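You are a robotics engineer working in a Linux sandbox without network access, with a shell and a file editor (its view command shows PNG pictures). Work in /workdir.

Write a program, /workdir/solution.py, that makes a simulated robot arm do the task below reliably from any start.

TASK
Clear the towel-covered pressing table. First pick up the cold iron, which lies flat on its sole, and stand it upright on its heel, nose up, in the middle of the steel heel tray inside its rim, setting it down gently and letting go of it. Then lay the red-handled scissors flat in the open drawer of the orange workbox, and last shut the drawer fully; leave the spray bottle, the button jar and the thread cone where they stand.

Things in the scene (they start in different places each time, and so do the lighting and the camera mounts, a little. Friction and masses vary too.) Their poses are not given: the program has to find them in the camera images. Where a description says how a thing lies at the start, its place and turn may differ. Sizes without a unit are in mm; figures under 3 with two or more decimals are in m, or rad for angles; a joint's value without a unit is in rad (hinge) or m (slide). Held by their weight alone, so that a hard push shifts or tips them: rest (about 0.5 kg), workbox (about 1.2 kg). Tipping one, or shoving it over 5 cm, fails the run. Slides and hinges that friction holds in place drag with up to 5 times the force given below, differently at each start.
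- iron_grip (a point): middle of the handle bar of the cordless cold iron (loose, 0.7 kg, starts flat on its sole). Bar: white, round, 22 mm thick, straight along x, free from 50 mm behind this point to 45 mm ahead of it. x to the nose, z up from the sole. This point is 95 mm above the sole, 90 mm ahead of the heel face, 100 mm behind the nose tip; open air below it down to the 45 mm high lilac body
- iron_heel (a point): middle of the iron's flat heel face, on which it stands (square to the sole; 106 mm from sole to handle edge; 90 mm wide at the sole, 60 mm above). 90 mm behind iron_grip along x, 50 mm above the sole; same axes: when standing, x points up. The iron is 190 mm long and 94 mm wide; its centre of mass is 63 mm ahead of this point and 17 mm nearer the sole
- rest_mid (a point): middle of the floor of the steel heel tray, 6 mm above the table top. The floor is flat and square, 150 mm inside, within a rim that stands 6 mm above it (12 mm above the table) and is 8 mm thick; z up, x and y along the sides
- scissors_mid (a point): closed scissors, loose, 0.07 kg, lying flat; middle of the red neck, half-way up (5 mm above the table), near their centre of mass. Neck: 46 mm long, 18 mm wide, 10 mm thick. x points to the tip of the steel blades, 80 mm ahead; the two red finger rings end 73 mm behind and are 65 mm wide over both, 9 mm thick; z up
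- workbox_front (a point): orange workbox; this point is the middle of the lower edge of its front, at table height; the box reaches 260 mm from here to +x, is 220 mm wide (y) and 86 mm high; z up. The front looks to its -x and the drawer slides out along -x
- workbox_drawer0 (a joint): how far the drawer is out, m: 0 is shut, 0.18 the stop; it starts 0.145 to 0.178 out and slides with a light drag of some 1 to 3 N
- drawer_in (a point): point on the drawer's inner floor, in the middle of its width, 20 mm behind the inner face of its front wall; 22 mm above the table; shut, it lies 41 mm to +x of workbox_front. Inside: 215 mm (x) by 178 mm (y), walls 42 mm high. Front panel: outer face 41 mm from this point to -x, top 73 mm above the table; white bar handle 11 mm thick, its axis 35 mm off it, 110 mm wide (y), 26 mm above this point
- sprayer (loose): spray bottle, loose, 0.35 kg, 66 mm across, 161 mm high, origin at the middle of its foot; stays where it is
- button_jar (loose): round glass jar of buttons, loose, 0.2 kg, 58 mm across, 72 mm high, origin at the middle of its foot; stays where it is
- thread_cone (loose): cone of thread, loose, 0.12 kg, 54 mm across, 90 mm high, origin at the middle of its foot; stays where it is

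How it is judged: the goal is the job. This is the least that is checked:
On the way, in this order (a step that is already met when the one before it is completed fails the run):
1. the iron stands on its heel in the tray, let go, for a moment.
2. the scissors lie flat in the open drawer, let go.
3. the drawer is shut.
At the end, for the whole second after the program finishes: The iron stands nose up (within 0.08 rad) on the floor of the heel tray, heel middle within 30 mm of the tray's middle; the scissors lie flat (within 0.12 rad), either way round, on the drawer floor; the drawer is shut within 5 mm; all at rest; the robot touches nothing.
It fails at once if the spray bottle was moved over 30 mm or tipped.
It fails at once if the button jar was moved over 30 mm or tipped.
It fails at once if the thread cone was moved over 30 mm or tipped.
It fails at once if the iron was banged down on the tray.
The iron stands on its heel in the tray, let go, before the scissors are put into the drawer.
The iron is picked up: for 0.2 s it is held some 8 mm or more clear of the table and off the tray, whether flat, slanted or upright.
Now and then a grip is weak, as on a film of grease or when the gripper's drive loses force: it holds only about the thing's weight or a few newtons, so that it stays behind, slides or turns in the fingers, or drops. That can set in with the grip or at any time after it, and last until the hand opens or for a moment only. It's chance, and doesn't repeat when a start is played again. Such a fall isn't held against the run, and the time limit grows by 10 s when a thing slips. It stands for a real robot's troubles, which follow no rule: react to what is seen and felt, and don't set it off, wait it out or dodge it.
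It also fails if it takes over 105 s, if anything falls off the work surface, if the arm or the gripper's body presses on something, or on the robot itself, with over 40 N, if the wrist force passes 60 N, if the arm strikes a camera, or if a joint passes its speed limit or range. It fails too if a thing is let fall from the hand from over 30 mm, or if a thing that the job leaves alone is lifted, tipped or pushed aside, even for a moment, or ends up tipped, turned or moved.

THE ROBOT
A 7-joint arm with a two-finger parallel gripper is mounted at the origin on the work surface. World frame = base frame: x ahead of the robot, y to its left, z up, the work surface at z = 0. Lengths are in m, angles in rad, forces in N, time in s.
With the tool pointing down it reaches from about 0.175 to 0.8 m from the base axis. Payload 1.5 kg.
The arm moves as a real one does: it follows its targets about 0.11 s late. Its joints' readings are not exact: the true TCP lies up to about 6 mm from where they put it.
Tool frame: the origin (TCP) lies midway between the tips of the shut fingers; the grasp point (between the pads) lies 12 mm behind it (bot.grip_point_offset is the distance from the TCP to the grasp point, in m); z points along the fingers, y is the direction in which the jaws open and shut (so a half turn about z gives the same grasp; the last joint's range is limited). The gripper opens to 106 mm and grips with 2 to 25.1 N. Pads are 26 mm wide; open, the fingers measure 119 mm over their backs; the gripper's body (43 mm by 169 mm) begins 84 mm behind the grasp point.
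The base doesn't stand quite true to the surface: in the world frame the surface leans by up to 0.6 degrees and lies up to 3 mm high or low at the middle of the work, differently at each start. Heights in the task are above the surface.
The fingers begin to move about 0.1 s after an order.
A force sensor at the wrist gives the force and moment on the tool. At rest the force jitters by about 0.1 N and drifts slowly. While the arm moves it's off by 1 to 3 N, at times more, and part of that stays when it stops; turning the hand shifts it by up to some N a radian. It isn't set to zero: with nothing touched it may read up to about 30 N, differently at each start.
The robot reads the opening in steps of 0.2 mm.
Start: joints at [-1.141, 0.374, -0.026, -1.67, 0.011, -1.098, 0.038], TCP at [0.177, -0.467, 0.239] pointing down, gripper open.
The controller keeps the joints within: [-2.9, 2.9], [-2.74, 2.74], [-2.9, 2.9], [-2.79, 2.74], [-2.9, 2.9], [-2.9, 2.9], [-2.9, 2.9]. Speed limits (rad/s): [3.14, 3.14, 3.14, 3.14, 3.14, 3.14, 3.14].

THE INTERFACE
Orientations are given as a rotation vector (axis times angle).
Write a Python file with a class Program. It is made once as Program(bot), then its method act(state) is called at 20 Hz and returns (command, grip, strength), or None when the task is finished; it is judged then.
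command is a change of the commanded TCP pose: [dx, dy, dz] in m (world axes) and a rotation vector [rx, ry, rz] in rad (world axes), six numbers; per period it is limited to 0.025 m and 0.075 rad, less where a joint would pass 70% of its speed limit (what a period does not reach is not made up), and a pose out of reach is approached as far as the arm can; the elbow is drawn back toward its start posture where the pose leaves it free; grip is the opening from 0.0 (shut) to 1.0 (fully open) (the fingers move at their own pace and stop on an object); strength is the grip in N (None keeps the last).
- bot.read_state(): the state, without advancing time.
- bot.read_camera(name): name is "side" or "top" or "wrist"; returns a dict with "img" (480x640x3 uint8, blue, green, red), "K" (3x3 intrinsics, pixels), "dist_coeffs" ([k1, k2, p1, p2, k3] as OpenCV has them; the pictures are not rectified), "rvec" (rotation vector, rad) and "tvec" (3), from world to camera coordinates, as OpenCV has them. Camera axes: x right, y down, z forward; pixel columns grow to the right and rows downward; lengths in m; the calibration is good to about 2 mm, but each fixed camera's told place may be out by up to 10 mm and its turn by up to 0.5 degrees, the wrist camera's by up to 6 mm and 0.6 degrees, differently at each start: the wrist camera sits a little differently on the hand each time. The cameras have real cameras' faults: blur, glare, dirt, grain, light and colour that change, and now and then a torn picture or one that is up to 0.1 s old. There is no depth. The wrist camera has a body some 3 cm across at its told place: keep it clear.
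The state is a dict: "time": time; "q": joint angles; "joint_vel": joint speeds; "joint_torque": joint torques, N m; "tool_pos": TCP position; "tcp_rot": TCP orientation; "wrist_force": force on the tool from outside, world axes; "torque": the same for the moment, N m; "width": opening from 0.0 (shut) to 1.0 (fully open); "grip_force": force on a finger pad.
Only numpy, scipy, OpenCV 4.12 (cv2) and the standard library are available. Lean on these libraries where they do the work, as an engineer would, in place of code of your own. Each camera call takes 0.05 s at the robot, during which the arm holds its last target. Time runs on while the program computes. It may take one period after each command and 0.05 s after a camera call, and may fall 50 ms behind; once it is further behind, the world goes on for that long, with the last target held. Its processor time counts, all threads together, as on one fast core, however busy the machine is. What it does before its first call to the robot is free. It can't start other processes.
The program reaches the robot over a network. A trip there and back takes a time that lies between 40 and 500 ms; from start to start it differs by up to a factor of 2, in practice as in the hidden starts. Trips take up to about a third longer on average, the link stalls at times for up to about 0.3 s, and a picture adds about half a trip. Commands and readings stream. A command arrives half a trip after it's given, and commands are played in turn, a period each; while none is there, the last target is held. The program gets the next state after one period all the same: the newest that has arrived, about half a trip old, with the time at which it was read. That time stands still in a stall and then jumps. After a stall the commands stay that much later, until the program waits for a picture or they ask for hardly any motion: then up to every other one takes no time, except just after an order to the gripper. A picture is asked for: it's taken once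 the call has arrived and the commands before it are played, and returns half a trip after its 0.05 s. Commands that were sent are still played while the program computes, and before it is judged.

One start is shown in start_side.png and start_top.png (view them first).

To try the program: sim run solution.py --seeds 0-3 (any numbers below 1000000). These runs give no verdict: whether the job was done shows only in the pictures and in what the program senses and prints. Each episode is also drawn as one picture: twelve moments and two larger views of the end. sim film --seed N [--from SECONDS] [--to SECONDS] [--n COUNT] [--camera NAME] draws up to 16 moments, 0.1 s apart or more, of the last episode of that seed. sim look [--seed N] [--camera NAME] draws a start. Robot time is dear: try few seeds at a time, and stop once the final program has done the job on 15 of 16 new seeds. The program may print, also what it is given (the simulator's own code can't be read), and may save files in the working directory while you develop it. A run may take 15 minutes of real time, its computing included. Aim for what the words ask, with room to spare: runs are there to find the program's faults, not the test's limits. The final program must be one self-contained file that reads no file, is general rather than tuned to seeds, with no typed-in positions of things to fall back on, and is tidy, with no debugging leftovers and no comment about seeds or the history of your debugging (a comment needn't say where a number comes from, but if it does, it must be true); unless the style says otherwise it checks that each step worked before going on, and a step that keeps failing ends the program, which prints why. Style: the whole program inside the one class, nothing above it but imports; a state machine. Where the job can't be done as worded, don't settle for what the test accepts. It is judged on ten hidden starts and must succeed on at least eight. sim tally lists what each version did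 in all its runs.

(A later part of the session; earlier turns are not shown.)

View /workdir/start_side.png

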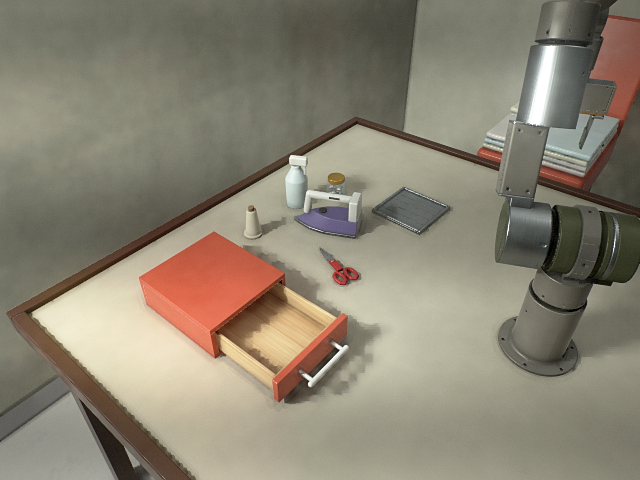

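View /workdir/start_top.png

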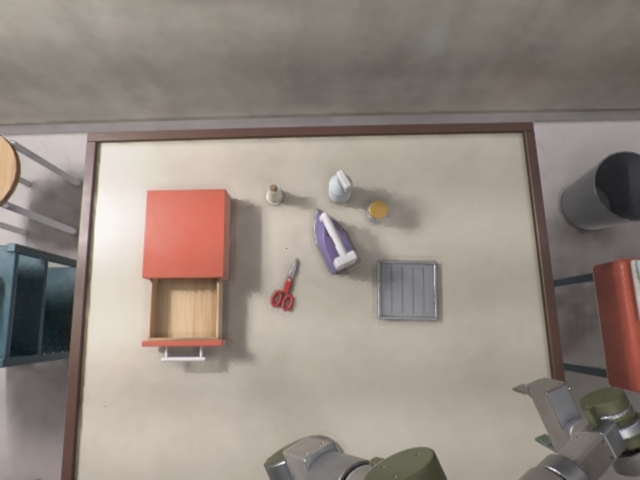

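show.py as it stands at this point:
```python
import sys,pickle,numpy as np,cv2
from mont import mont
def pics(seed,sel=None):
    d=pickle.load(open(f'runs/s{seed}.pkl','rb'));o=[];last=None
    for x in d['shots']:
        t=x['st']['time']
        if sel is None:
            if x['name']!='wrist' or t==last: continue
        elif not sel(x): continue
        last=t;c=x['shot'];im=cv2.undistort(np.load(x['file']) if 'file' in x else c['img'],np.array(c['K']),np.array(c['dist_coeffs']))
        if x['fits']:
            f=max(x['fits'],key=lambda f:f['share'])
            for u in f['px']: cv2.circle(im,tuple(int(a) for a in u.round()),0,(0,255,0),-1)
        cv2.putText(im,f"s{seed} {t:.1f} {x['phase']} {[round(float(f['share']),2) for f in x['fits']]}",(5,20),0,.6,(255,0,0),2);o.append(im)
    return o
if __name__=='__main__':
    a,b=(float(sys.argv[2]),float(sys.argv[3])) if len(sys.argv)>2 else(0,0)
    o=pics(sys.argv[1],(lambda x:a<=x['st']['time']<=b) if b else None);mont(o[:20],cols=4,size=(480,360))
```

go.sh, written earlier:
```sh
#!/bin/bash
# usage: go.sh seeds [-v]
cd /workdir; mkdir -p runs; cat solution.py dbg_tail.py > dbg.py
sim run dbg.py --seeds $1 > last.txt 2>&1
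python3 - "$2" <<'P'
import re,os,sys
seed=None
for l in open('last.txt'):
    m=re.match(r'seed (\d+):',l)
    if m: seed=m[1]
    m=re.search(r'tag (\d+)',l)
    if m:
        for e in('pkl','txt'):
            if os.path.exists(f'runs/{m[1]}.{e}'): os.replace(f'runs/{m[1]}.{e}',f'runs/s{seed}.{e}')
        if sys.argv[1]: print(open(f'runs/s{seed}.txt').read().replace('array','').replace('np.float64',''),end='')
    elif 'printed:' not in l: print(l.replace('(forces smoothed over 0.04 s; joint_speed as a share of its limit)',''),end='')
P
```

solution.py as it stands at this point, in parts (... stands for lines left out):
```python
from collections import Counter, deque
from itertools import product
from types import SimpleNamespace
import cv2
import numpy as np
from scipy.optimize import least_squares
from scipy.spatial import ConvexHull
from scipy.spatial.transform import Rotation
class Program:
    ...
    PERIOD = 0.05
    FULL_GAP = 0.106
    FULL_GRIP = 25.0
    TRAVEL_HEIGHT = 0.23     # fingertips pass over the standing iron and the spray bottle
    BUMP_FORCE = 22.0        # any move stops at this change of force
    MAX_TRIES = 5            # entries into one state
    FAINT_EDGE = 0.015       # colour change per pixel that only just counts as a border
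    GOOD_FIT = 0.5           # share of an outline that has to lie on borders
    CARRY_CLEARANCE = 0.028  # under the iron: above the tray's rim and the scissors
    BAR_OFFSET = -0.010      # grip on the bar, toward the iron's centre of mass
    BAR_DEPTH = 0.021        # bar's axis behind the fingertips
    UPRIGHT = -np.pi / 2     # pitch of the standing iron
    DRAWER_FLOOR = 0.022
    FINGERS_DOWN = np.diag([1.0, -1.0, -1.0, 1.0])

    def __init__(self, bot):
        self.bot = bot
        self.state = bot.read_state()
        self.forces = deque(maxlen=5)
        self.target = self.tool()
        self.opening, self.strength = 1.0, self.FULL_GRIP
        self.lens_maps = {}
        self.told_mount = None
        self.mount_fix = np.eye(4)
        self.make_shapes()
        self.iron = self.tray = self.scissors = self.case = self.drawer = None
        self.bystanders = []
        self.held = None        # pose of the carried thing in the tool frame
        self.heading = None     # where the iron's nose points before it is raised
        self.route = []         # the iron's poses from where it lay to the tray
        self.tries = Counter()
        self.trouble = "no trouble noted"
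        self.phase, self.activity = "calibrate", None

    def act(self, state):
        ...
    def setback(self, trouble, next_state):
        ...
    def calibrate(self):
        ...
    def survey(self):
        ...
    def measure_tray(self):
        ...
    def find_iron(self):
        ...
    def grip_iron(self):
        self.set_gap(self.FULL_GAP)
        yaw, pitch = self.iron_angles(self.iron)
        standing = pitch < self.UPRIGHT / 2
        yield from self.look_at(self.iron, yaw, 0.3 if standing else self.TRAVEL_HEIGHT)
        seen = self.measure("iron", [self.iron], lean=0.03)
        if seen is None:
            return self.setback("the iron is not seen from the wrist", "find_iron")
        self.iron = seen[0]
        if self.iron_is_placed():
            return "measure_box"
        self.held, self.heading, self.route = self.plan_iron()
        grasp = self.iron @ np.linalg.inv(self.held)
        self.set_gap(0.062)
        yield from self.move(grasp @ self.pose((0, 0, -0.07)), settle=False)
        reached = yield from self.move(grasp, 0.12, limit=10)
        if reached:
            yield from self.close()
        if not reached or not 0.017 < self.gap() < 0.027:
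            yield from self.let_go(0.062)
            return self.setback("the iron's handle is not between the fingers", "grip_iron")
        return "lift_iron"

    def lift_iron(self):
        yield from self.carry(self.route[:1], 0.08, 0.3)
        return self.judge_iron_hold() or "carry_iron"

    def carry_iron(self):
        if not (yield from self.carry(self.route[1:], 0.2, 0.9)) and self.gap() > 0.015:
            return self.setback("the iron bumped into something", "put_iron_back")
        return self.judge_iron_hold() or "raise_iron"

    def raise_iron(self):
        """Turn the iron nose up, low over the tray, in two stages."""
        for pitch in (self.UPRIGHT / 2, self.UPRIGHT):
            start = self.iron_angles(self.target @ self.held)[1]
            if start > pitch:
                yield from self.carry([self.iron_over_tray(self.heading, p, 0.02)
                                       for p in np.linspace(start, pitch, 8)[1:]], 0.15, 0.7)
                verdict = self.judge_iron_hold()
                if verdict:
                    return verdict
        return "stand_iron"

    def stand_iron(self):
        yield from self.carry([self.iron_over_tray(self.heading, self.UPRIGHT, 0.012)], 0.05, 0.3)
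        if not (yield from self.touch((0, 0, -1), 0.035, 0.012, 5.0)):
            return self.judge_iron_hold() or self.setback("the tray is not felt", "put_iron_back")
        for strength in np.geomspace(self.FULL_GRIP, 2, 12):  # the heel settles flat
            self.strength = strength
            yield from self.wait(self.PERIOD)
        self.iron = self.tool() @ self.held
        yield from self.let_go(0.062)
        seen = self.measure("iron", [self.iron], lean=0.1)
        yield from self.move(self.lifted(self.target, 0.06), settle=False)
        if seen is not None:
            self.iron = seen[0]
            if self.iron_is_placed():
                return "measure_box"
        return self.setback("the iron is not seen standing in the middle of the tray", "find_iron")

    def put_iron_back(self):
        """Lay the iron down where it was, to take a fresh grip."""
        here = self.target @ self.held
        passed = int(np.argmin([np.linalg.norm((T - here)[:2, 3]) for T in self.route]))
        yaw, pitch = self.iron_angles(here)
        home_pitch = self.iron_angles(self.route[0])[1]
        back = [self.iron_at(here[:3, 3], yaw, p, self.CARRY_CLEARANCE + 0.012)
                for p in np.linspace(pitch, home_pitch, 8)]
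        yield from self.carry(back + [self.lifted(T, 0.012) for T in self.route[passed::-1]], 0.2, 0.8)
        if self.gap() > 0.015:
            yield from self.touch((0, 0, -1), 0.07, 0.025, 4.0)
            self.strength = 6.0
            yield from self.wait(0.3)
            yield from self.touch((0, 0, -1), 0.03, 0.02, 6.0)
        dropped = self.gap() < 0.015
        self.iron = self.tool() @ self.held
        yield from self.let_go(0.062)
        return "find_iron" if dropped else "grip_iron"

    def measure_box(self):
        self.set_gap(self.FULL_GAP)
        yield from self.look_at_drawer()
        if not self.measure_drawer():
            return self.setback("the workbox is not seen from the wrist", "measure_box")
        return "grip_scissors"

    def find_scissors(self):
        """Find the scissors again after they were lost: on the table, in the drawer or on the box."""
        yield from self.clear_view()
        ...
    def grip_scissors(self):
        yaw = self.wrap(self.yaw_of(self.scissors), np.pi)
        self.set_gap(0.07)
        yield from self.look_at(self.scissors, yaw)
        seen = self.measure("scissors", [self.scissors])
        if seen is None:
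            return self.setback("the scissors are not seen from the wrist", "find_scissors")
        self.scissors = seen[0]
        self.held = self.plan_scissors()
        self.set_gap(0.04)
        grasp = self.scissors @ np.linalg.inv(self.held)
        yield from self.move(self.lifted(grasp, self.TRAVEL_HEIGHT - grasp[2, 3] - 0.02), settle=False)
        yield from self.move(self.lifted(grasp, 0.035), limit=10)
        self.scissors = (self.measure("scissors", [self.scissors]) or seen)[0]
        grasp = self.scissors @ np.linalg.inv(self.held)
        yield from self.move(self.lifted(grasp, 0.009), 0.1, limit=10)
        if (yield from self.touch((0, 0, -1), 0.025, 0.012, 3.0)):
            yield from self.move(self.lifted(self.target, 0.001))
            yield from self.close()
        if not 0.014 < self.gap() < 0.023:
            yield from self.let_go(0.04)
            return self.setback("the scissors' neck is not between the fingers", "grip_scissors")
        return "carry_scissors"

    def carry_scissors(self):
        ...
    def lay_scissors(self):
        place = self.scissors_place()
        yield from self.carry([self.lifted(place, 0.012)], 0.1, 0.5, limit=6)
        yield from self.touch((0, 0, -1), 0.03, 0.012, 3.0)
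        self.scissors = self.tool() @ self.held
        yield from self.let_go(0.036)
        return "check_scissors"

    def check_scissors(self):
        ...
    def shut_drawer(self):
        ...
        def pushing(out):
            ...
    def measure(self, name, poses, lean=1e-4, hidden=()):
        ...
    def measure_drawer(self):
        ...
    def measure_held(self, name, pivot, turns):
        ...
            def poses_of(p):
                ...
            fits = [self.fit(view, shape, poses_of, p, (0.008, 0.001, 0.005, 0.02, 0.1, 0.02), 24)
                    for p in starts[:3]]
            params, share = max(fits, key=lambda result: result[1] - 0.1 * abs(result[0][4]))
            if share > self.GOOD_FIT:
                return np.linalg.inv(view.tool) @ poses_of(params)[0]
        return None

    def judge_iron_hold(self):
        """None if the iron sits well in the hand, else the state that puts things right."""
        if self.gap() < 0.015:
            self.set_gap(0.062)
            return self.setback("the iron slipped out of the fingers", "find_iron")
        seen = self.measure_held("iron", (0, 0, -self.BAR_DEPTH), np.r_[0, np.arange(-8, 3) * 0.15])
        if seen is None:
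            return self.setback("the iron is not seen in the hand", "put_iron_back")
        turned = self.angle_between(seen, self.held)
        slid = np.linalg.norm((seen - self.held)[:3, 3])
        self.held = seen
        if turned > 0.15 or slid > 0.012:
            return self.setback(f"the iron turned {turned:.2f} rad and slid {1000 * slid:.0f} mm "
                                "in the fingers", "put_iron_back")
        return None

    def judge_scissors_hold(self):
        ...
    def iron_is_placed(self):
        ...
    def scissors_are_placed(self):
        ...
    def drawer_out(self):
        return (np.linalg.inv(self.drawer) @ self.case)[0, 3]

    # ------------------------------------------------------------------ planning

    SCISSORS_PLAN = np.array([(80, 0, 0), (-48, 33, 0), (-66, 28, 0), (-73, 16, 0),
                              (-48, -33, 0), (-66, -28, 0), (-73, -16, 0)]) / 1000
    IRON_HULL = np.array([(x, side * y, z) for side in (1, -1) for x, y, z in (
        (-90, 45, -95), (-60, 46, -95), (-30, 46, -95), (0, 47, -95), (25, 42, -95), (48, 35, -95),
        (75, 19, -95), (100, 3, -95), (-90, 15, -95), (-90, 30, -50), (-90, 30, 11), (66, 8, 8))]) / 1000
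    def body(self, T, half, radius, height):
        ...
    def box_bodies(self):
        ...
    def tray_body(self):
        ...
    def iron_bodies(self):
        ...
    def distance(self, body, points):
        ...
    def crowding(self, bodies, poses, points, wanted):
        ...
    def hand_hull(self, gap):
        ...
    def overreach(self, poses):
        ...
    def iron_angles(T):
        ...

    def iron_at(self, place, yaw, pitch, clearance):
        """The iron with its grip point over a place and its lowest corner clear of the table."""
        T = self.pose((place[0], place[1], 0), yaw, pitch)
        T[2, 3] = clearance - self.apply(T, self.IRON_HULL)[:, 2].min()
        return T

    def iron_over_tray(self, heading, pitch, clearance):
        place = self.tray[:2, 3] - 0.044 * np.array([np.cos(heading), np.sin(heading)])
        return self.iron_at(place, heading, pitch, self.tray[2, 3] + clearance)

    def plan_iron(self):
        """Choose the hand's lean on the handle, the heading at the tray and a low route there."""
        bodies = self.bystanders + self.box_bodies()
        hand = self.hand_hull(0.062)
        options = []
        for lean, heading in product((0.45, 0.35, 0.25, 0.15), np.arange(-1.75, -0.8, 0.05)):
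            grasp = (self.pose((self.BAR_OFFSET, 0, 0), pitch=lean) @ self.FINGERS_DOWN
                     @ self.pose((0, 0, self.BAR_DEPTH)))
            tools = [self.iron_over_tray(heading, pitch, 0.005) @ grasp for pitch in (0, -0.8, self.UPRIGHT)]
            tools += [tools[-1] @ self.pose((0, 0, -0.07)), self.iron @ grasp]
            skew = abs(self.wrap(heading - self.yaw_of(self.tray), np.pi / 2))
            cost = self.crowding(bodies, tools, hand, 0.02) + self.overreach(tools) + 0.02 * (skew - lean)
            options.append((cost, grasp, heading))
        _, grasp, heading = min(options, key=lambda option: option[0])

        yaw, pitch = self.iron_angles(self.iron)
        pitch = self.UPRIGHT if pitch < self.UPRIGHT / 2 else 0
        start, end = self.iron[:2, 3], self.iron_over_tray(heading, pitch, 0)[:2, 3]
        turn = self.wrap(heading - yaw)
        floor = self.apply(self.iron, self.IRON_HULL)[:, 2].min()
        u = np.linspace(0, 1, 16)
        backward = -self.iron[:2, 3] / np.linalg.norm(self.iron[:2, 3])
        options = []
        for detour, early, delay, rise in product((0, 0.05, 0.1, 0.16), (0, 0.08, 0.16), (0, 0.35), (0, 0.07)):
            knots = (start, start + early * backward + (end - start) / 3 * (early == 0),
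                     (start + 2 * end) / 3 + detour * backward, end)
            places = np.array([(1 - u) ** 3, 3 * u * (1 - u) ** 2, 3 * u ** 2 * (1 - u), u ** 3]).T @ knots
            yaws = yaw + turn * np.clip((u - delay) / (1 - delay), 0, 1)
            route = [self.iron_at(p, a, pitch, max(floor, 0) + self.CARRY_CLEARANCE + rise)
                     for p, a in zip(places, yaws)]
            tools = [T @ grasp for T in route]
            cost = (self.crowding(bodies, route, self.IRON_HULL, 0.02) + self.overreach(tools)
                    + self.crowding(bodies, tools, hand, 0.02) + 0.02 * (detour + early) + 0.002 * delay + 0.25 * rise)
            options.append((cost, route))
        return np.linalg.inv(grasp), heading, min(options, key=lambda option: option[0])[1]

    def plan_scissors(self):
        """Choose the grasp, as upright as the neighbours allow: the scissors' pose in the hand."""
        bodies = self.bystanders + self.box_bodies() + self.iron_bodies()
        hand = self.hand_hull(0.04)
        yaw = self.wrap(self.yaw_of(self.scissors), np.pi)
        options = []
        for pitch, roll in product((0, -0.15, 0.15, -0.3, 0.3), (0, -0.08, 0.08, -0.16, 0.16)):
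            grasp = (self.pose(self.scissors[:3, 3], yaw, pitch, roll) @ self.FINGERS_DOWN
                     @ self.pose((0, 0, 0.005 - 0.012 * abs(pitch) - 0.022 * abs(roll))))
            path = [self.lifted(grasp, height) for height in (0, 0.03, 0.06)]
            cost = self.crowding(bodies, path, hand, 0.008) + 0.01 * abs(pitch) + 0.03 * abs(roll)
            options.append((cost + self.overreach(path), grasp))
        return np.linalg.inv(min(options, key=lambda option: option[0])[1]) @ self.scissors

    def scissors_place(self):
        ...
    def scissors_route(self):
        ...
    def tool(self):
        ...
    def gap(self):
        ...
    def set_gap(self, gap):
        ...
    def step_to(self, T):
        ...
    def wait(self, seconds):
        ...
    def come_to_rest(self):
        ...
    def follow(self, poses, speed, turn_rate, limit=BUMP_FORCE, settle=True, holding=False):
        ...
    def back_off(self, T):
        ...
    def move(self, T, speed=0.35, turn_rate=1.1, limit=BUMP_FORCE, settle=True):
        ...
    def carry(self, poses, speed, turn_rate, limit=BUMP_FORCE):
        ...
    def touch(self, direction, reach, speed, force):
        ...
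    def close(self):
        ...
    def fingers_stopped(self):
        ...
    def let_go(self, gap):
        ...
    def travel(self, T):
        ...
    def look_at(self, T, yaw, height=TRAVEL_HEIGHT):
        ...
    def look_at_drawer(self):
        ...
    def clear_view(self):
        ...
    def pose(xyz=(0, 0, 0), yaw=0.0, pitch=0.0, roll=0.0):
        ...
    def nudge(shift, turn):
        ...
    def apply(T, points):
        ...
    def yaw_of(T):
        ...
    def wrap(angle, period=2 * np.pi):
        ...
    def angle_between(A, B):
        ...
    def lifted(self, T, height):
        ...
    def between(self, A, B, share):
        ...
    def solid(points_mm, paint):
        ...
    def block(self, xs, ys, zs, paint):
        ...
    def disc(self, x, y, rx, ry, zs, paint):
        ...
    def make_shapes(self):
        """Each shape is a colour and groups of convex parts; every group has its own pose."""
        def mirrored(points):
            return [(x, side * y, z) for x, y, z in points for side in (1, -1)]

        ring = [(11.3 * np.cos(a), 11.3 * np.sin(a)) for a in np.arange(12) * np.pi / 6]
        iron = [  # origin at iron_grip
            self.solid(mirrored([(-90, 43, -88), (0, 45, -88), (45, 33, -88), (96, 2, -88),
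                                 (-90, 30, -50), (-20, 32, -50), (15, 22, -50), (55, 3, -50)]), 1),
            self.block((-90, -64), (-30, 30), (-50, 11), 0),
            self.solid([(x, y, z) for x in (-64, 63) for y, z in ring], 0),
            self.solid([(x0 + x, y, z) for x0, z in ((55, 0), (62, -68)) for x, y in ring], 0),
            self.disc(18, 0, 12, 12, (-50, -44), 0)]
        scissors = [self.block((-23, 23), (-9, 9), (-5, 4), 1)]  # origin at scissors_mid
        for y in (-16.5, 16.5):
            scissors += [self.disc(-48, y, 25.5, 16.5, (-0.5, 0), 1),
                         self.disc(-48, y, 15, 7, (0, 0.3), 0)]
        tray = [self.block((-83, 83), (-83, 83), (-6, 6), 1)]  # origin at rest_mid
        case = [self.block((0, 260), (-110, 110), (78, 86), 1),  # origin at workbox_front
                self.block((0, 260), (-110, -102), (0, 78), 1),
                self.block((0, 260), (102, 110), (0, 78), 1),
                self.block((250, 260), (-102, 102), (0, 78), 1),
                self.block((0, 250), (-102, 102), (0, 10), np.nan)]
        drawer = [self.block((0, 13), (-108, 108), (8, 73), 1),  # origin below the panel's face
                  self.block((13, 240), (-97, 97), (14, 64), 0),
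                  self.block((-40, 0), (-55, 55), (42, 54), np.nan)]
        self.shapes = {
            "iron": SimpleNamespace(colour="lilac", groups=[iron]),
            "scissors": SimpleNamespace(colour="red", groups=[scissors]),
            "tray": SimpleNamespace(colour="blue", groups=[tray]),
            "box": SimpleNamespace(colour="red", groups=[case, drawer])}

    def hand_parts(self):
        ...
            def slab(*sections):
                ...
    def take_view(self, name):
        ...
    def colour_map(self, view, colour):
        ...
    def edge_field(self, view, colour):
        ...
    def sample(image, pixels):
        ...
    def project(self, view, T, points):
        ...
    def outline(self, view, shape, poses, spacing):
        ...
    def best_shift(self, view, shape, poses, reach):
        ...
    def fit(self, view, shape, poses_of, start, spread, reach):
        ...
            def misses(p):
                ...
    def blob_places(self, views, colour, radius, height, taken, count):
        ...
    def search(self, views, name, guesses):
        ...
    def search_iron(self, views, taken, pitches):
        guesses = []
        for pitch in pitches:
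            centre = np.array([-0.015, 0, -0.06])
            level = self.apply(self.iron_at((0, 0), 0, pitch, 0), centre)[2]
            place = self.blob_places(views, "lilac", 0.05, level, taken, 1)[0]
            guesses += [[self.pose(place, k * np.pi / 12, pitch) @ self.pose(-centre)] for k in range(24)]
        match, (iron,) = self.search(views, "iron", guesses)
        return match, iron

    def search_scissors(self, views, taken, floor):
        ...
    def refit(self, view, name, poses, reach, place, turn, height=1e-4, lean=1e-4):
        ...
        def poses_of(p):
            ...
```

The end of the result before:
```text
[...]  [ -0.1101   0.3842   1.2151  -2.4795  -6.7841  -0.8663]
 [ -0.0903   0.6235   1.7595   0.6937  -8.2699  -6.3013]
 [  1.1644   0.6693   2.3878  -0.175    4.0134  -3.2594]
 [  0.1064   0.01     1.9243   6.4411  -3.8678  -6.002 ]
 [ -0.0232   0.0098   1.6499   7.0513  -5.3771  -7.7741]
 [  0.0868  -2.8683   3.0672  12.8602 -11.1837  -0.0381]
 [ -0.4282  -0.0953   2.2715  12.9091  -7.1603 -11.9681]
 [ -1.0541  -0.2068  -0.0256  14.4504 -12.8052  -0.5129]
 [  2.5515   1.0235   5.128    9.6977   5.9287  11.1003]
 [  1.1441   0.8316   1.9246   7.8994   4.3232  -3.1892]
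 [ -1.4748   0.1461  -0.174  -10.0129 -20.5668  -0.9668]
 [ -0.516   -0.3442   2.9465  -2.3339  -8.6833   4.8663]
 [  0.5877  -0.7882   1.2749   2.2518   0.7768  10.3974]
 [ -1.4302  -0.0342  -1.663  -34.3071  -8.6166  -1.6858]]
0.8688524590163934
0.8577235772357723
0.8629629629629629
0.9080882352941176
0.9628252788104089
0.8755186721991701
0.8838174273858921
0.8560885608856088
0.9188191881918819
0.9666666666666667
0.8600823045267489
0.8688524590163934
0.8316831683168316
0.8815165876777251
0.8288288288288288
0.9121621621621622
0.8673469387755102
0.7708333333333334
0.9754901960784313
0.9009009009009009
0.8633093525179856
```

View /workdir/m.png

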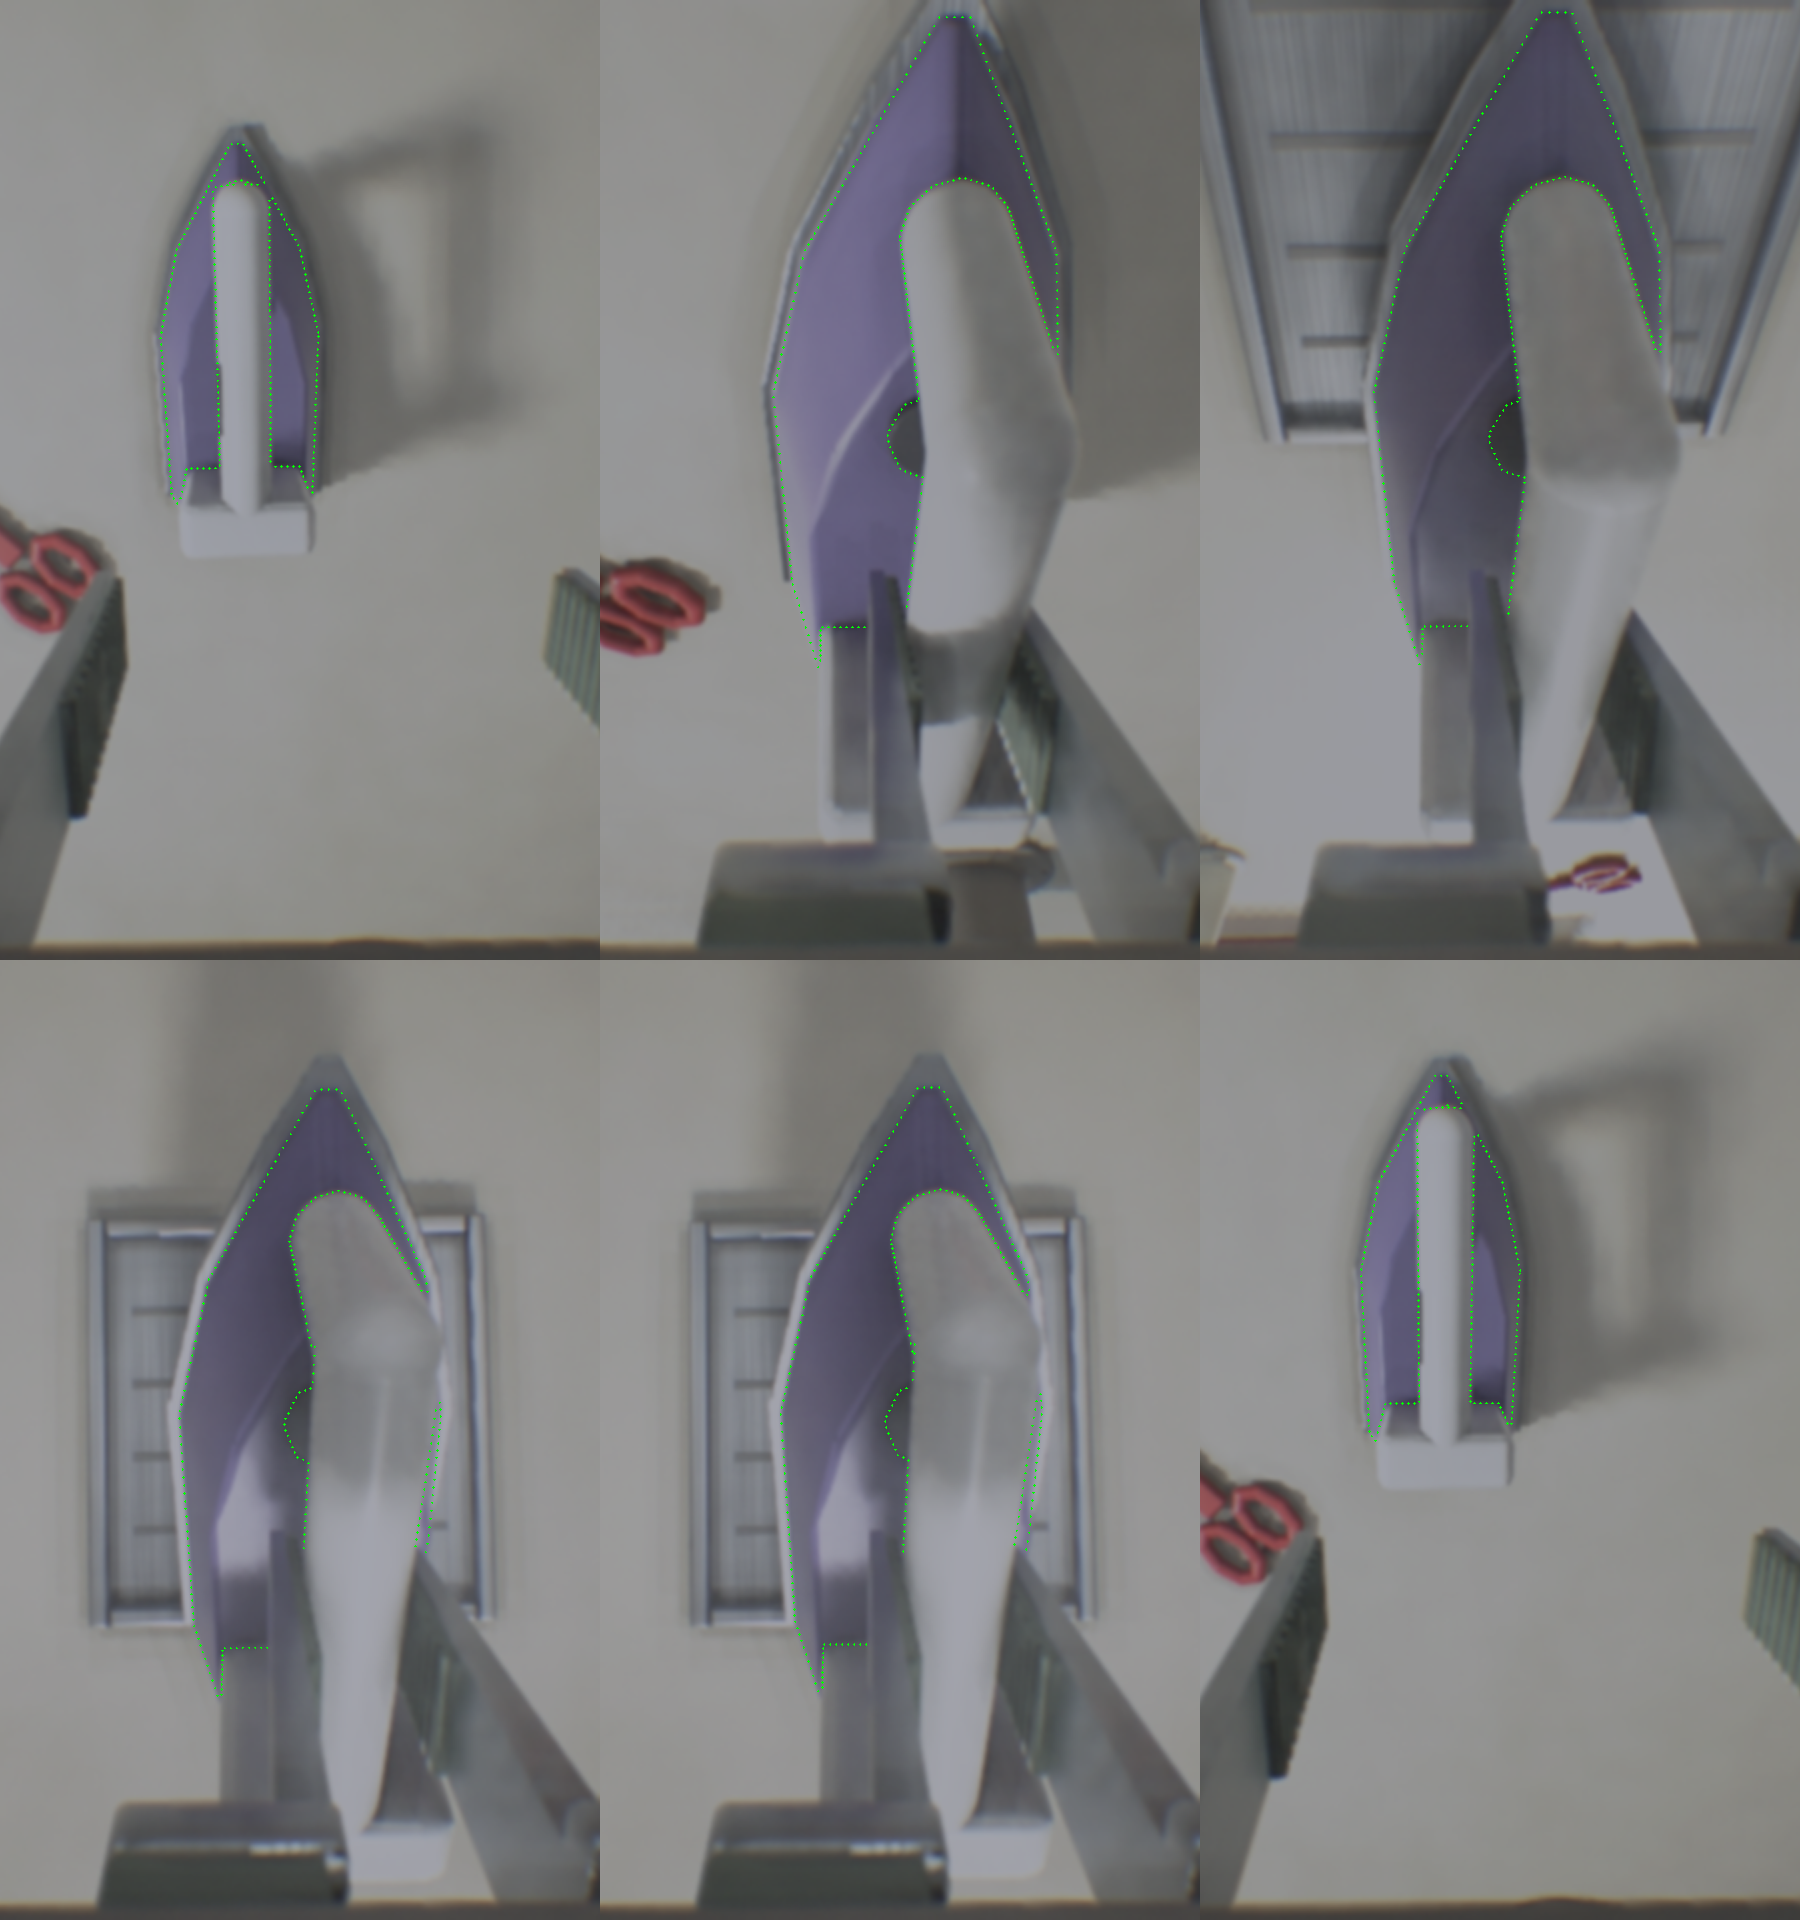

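```bash
cd /workdir; cat > ed.py <<'E'
import re
class Ed:
    def __init__(s): s.s=open('solution.py').read()
    def rep(s,a,b):
        assert s.s.count(a)==1,(s.s.count(a),a); s.s=s.s.replace(a,b)
    def meth(s,name,new):
        m=re.search(r'^(    @staticmethod\n)?    def %s\(.*?(?=^    (def |@|# ---|[A-Z_]+ =)|\Z)'%name,s.s,re.S|re.M); assert m,name
        s.s=s.s[:m.start()]+(new.strip('\n')+'\n\n' if new else '')+s.s[m.end():]
    def save(s): open('solution.py','w').write(s.s.rstrip('\n')+'\n')
E
python3 - <<'E'
from ed import Ed
e=Ed()
e.rep('''(-90, 43, -88), (0, 45, -88), (45, 33, -88), (96, 2, -88),
                                 (-90, 30, -50), (-20, 32, -50), (15, 22, -50), (55, 3, -50)''','''(-90, 41.3, -89), (0, 43.3, -89), (44.6, 32.6, -89), (94.4, 3.2, -89),
                                 (-90, 30, -50), (-20, 32, -50), (15, 23, -50), (53, 1, -50)''')
e.rep("self.block((-90, -64), (-30, 30), (-50, 11), 0)","self.block((-90, -63.4), (-29.2, 29.2), (-50, 11), 0)")
e.rep("((55, 0), (62, -68))","((54.4, 0), (62, -58))")
e.rep("self.disc(18, 0, 12, 12, (-50, -44), 0)","self.disc(16.7, 0, 12, 12, (-50, -46), 0)")
e.rep('''    CARRY_CLEARANCE = 0.028  # under the iron: above the tray's rim and the scissors
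    BAR_OFFSET = -0.010      # grip on the bar, toward the iron's centre of mass
    BAR_DEPTH = 0.021        # bar's axis behind the fingertips
    UPRIGHT = -np.pi / 2     # pitch of the standing iron
''','''    CARRY_CLEARANCE = 0.028  # under the iron: above the tray's rim and the scissors
    # The pads cannot hold the iron level or upright against its weight. So it is gripped near
    # the front of the bar, carried at the slant at which it hangs, and rolled to and from that
    # slant on the edge between sole and heel.
    BAR_OFFSET = 0.030       # grip ahead of iron_grip
    BAR_DEPTH = 0.019        # bar's axis behind the fingertips
    HEEL_EDGE = np.array([-0.09, 0, -0.095])
    HANGING = -0.75          # pitch with the centre of mass below the grip
    LANDING = -1.08          # pitch with the heel edge ahead of the grip, so that it props the iron
    UPRIGHT = -np.pi / 2
''')
e.meth('lift_iron','''
    def lift_iron(self):
        yield from self.carry(self.route.lift, 0.12, 0.6)
        return self.judge_iron_hold() or "carry_iron"
''')
e.meth('carry_iron','''
    def carry_iron(self):
        if not (yield from self.carry(self.route.way, 0.2, 0.9)) and self.gap() > 0.015:
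            return self.setback("the iron bumped into something", "put_iron_back")
        return self.judge_iron_hold() or "land_iron"
''')
e.meth('raise_iron','''
    def land_iron(self):
        """Set the heel edge down on the tray's floor."""
        yield from self.carry([self.iron_over_tray(self.heading, self.LANDING, 0.014)], 0.1, 0.5)
        verdict = self.judge_iron_hold()
        if verdict:
            return verdict
        pitch = self.iron_angles(self.target @ self.held)[1]
        yield from self.carry([self.iron_over_tray(self.heading, pitch, 0.009)], 0.05, 0.3, limit=6)
        if not (yield from self.touch((0, 0, -1), 0.03, 0.009, 3.0)):
            return self.judge_iron_hold() or self.setback("the tray is not felt", "put_iron_back")
        return "stand_iron"
''')
e.meth('stand_iron','''
    def stand_iron(self):
        yield from self.roll_iron_down(self.UPRIGHT + 0.02)
        yield from self.let_go(0.062)
        seen = self.measure("iron", [self.iron], lean=0.1)
        yield from self.move(self.lifted(self.target, 0.06), settle=False)
        if seen is not None:
            self.iron = seen[0]
            if self.iron_is_placed():
                return "measure_box"
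        return self.setback("the iron is not seen standing in the middle of the tray", "find_iron")
''')
e.meth('put_iron_back','''
    def put_iron_back(self):
        """Lay the iron down where it was, to take a fresh grip."""
        edge = self.apply(self.target @ self.held, self.HEEL_EDGE)
        way = self.route.lift[-1:] + self.route.way
        passed = int(np.argmin([np.linalg.norm(self.apply(T, self.HEEL_EDGE) - edge) for T in way]))
        yield from self.carry(way[passed::-1], 0.2, 0.9)
        if self.gap() > 0.015:
            self.held = self.measure_held_iron(self.held)
            yield from self.touch((0, 0, -1), 0.13, 0.016, 3.0)
        if self.gap() > 0.015:
            yield from self.roll_iron_down(self.iron_angles(self.route.lift[0])[1])
        dropped = self.gap() < 0.015
        yield from self.let_go(0.062)
        return "find_iron" if dropped else "grip_iron"

    def roll_iron_down(self, pitch):
        """Roll the iron on its heel edge onto a face, then ease the grip so that it settles."""
        yield from self.carry(self.iron_arc(self.target @ self.held, pitch), 0.06, 0.3)
        for strength in np.geomspace(self.FULL_GRIP, 2, 14):
            self.strength = strength
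            yield from self.wait(self.PERIOD)
        self.iron = self.tool() @ self.held
''')
e.rep("self.held = self.measure_held_iron(self.held)","seen = self.measure_held_iron()\n            self.held = self.held if seen is None else seen")
e.rep('''        seen = self.measure_held("iron", (0, 0, -self.BAR_DEPTH), np.r_[0, np.arange(-8, 3) * 0.15])
''','''        seen = self.measure_held_iron()
''')
e.rep('''    def judge_iron_hold(self):''','''    def measure_held_iron(self):
        return self.measure_held("iron", (0, 0, -self.BAR_DEPTH), np.r_[0, np.arange(-4, 5) * 0.15])

    def judge_iron_hold(self):''')
e.rep('''        slid = np.linalg.norm((seen - self.held)[:3, 3])
''','''        slid = np.linalg.norm(self.apply(seen - self.held, np.array([self.BAR_OFFSET, 0, 0])))
''')
e.rep("turned > 0.15 or slid > 0.012","turned > 0.2 or slid > 0.012")
e.meth('iron_at','''
    def iron_at(self, edge, yaw, pitch):
        """The iron with the middle of its heel edge at a point."""
        return self.pose(edge, yaw, pitch) @ self.pose(-self.HEEL_EDGE)

    def iron_arc(self, T, end_pitch):
        """The iron's poses while it rolls on its heel edge."""
        yaw, pitch = self.iron_angles(T)
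        edge = self.apply(T, self.HEEL_EDGE)
        return [self.iron_at(edge, yaw, p) for p in np.linspace(pitch, end_pitch, 9)]
''')
e.meth('iron_over_tray','''
    def iron_over_tray(self, heading, pitch, clearance):
        edge = self.tray[:3, 3] + (0.052 * np.cos(heading), 0.052 * np.sin(heading), clearance)
        return self.iron_at(edge, heading, pitch)
''')
e.meth('plan_iron','''
    def plan_iron(self):
        """Choose the hand's lean on the handle and the heading at the tray."""
        bodies = self.bystanders + self.box_bodies()
        hand = self.hand_hull(0.062)
        options = []
        for lean in (0.45, 0.35, 0.25, 0.15, 0.05):
            grasp = (self.pose((self.BAR_OFFSET, 0, 0), pitch=lean) @ self.FINGERS_DOWN
                     @ self.pose((0, 0, self.BAR_DEPTH)))
            tools = [self.iron @ grasp, self.iron @ grasp @ self.pose((0, 0, -0.07))]
            picking = self.crowding(bodies, tools, hand, 0.012) + self.overreach(tools) - 0.02 * lean
            for heading in np.arange(-1.75, -0.8, 0.05):
                irons = [self.iron_over_tray(heading, pitch, 0) for pitch in (self.HANGING, self.UPRIGHT)]
                tools = [T @ grasp for T in irons] + [irons[-1] @ grasp @ self.pose((0, 0, -0.07))]
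                skew = abs(self.wrap(heading - self.yaw_of(self.tray), np.pi / 2))
                placing = self.crowding(bodies, tools, hand, 0.02) + self.overreach(tools) + 0.02 * skew
                options.append((picking + placing, grasp, heading))
        _, grasp, heading = min(options, key=lambda option: option[0])
        return np.linalg.inv(grasp), heading

    def plan_iron_route(self):
        """Roll up, lift off, and keep low on a curve around whatever stands in the way."""
        bodies = self.bystanders + self.box_bodies()
        points = np.vstack([self.IRON_HULL, self.apply(np.linalg.inv(self.held), self.hand_hull(0.022))])
        yaw, pitch = self.iron_angles(self.iron)
        edge = self.apply(self.iron, self.HEEL_EDGE)
        end = self.apply(self.iron_over_tray(self.heading, 0, self.CARRY_CLEARANCE), self.HEEL_EDGE)
        backward = np.array([-np.cos(yaw), -np.sin(yaw), 0])
        u = np.linspace(0, 1, 16)
        curve = np.array([(1 - u) ** 3, 3 * u * (1 - u) ** 2, 3 * u ** 2 * (1 - u), u ** 3]).T
        options = []
        for early, detour, delay, rise in product((0, 0.08, 0.16), (0, 0.08, 0.16), (0, 0.35), (0, 0.07)):
            start = edge + (0, 0, self.CARRY_CLEARANCE + rise)
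            lift = self.iron_arc(self.iron, self.LANDING if pitch < self.HANGING else 0.7 * self.HANGING)
            lift.append(self.iron_at(start, yaw, self.HANGING))
            knots = (start, start + (early * backward if early else (end - start) / 3),
                     (start + 2 * end) / 3 + (-detour, 0, rise / 3), end)
            yaws = yaw + self.wrap(self.heading - yaw) * np.clip((u - delay) / (1 - delay), 0, 1)
            way = [self.iron_at(p, a, self.HANGING) for p, a in zip(curve @ knots, yaws)][1:]
            cost = (self.crowding(bodies, way, points, 0.02) + 0.02 * (early + detour) + 0.002 * delay + 0.25 * rise
                    + self.overreach([T @ np.linalg.inv(self.held) for T in way]))
            options.append((cost, SimpleNamespace(lift=lift, way=way)))
        return min(options, key=lambda option: option[0])[1]
''')
e.rep("        self.held, self.heading, self.route = self.plan_iron()\n","        self.held, self.heading = self.plan_iron()\n        self.route = self.plan_iron_route()\n")
e.rep("self.route = []         # the","self.route = None       # the")
e.rep("self.apply(self.iron_at((0, 0), 0, pitch, 0), centre)[2]","self.apply(self.iron_at((0, 0, 0), 0, pitch), centre)[2]")
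e.rep("(-90, 15, -95), (-90, 30, -50), (-90, 30, 11), (66, 8, 8))","(-90, 15, -95), (-90, 30, -50), (-90, 30, -20), (-90, 30, 11))")
e.rep("yield from self.move(self.lifted(grasp, 0.009), 0.1, limit=10)\n        if (yield from self.touch((0, 0, -1), 0.025, 0.012, 3.0)):","yield from self.move(self.lifted(grasp, 0.008), 0.1, limit=10)\n        if (yield from self.touch((0, 0, -1), 0.025, 0.009, 2.5)):")
e.rep("yield from self.touch((0, 0, -1), 0.03, 0.012, 3.0)","yield from self.touch((0, 0, -1), 0.03, 0.009, 2.5)")
e.rep("self.lifted(place, 0.012)","self.lifted(place, 0.010)")
e.save()
s=open('dbg_tail.py').read()
a=s.index('    def plan_iron');b=s.index('    def plan_scissors')
s=s[:a]+'''    def plan_iron_route(s):
        r=super().plan_iron_route(); s.note(' plan heading %.2f trayyaw %.2f lean %.2f z %.3f'%(s.heading,s.yaw_of(s.tray),s.angle_between(s.held,s.FINGERS_DOWN),s.apply(r.lift[-1],s.HEEL_EDGE)[2]),'clear',[round(min(s.distance(b,s.apply(T,np.vstack([s.IRON_HULL,s.apply(np.linalg.inv(s.held),s.hand_hull(.04))]))).min() for T in r.lift+r.way)*1000) for b in s.bystanders+s.box_bodies()],[b.T[:2,3].round(2) for b in s.bystanders]); return r
    def iron_is_placed(s):
        if s.iron[2,0]>.7: s.note(' heel in tray',(s.apply(np.linalg.inv(s.tray)@s.iron,np.array([-.09,0,-.045]))*1000).round(1),'tilt %.3f'%np.arccos(s.iron[2,0]))
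        return super().iron_is_placed()
    def scissors_are_placed(s):
        T=np.linalg.inv(s.drawer)@s.scissors;e=s.apply(T,s.SCISSORS_PLAN)*1000; s.note(' scissors in drawer',e.min(0).round(),e.max(0).round(),'tilt %.3f'%np.arccos(T[2,2]))
        return super().scissors_are_placed()
'''+s[b:]
open('dbg_tail.py','w').write(s)
E
./go.sh 0 -v; python3 show.py 0
```

View /workdir/m.png

```text
seed 0: ran (67.43 s, 0.86 s of it while the program computed)
  peaks : {'wrist_N': 17.64, 'joint_speed': 0.44}
0.0 calibrate
0.3 measure_tray
4.4  measure tray [0.86, 0.85] (([ 555.2, -403.3,   -3.9]), ([0.086, 0.   ]), (0.0))
4.4 grip_iron
7.7  measure iron [0.86, 0.85] (([519.6,  -7.4,  96.4]), ([-0.177, -0.002]), (0.0))
7.7  plan heading -1.50 trayyaw 0.09 lean 0.45 z 0.029 clear [139, 26, 95, 258, 251, 309] [([ 0.75, -0.17]), ([ 0.76, -0.05]), ([0.73, 0.11])]
11.2 lift_iron
13.3  held iron [0.9] (([-28.2,  -0.5, -10.2]), ([-0.004,  0.432,  0.002])) gap 21.3
13.3 carry_iron
17.7  held iron [0.92] (([-28.5,  -0.4, -10.3]), ([-0.005,  0.433, -0.001])) gap 21.3
17.7 land_iron
19.7  held iron [0.92] (([-32. ,  -0.4, -14.7]), ([0.008, 0.258, 0.003])) gap 21.3
21.8  touch True [ 559.9 -471.9  142.5] dF [-1.1  0.8  5.1]
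21.8 stand_iron
28.8  measure iron [0.91, 0.91] (([ 551.8, -353. ,   92.1]), ([-1.488, -1.556]), (0.0))
30.1  heel in tray [0.5 6.7 5.3] tilt 0.015
30.1 measure_box
33.8  measure box [0.92, 0.88] (([543.3, 425.1,   5.4]), ([0.072, 0.   ]), (179.4))
33.8 grip_scissors
36.1  measure scissors [0.97, 0.99] (([436.5, 161.7,   5.4]), ([0.611, 0.   ]), (0.0))
36.1  sciplan [ 0. -0.  0.]
38.5  measure scissors [0.82, 0.87] (([436.9, 160. ,   7.2]), ([0.616, 0.   ]), (0.0))
41.2  touch True [437.  160.1   4.4] dF [-2.6  0.5 12.2]
42.7 carry_scissors
43.5  held scissors [0.75] (([ 0. ,  0.3, -1.5]), ([-0.014, -0.013,  0.004])) gap 17.7
46.0  held scissors [0.56] (([-4.3,  0.8,  1.5]), ([-0.063,  0.036,  0.003])) gap 17.7
46.0 lay_scissors
49.6  touch True [472.6 427.2  30.2] dF [-1.5 -0.9  5.1]
51.4 check_scissors
53.9  measure box [0.93, 0.92] (([543. , 425.2,   5.3]), ([ 0.072, -0.   ]), (179.0))
53.9  measure scissors [0.98, 0.97] (([472.2, 430.6,  28.9]), ([0.974, 0.006]), (0.0))
53.9  scissors in drawer [ 46. -59.  23.] [158.  73.  24.] tilt 0.011
53.9 shut_drawer
62.5  touch False [494.4 424.8  39. ] dF [-1.1  2.4 -0.4]
65.4  measure box [0.89, 0.89] (([547.8, 427.3,   7.7]), ([ 0.062, -0.   ]), (0.0))
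65.4 done
    out 1.1102230246251565e-16
    Done after 65.4 s.
seed 0 drawn, picture: /workdir/pics/film_28_0.png
1 run
```

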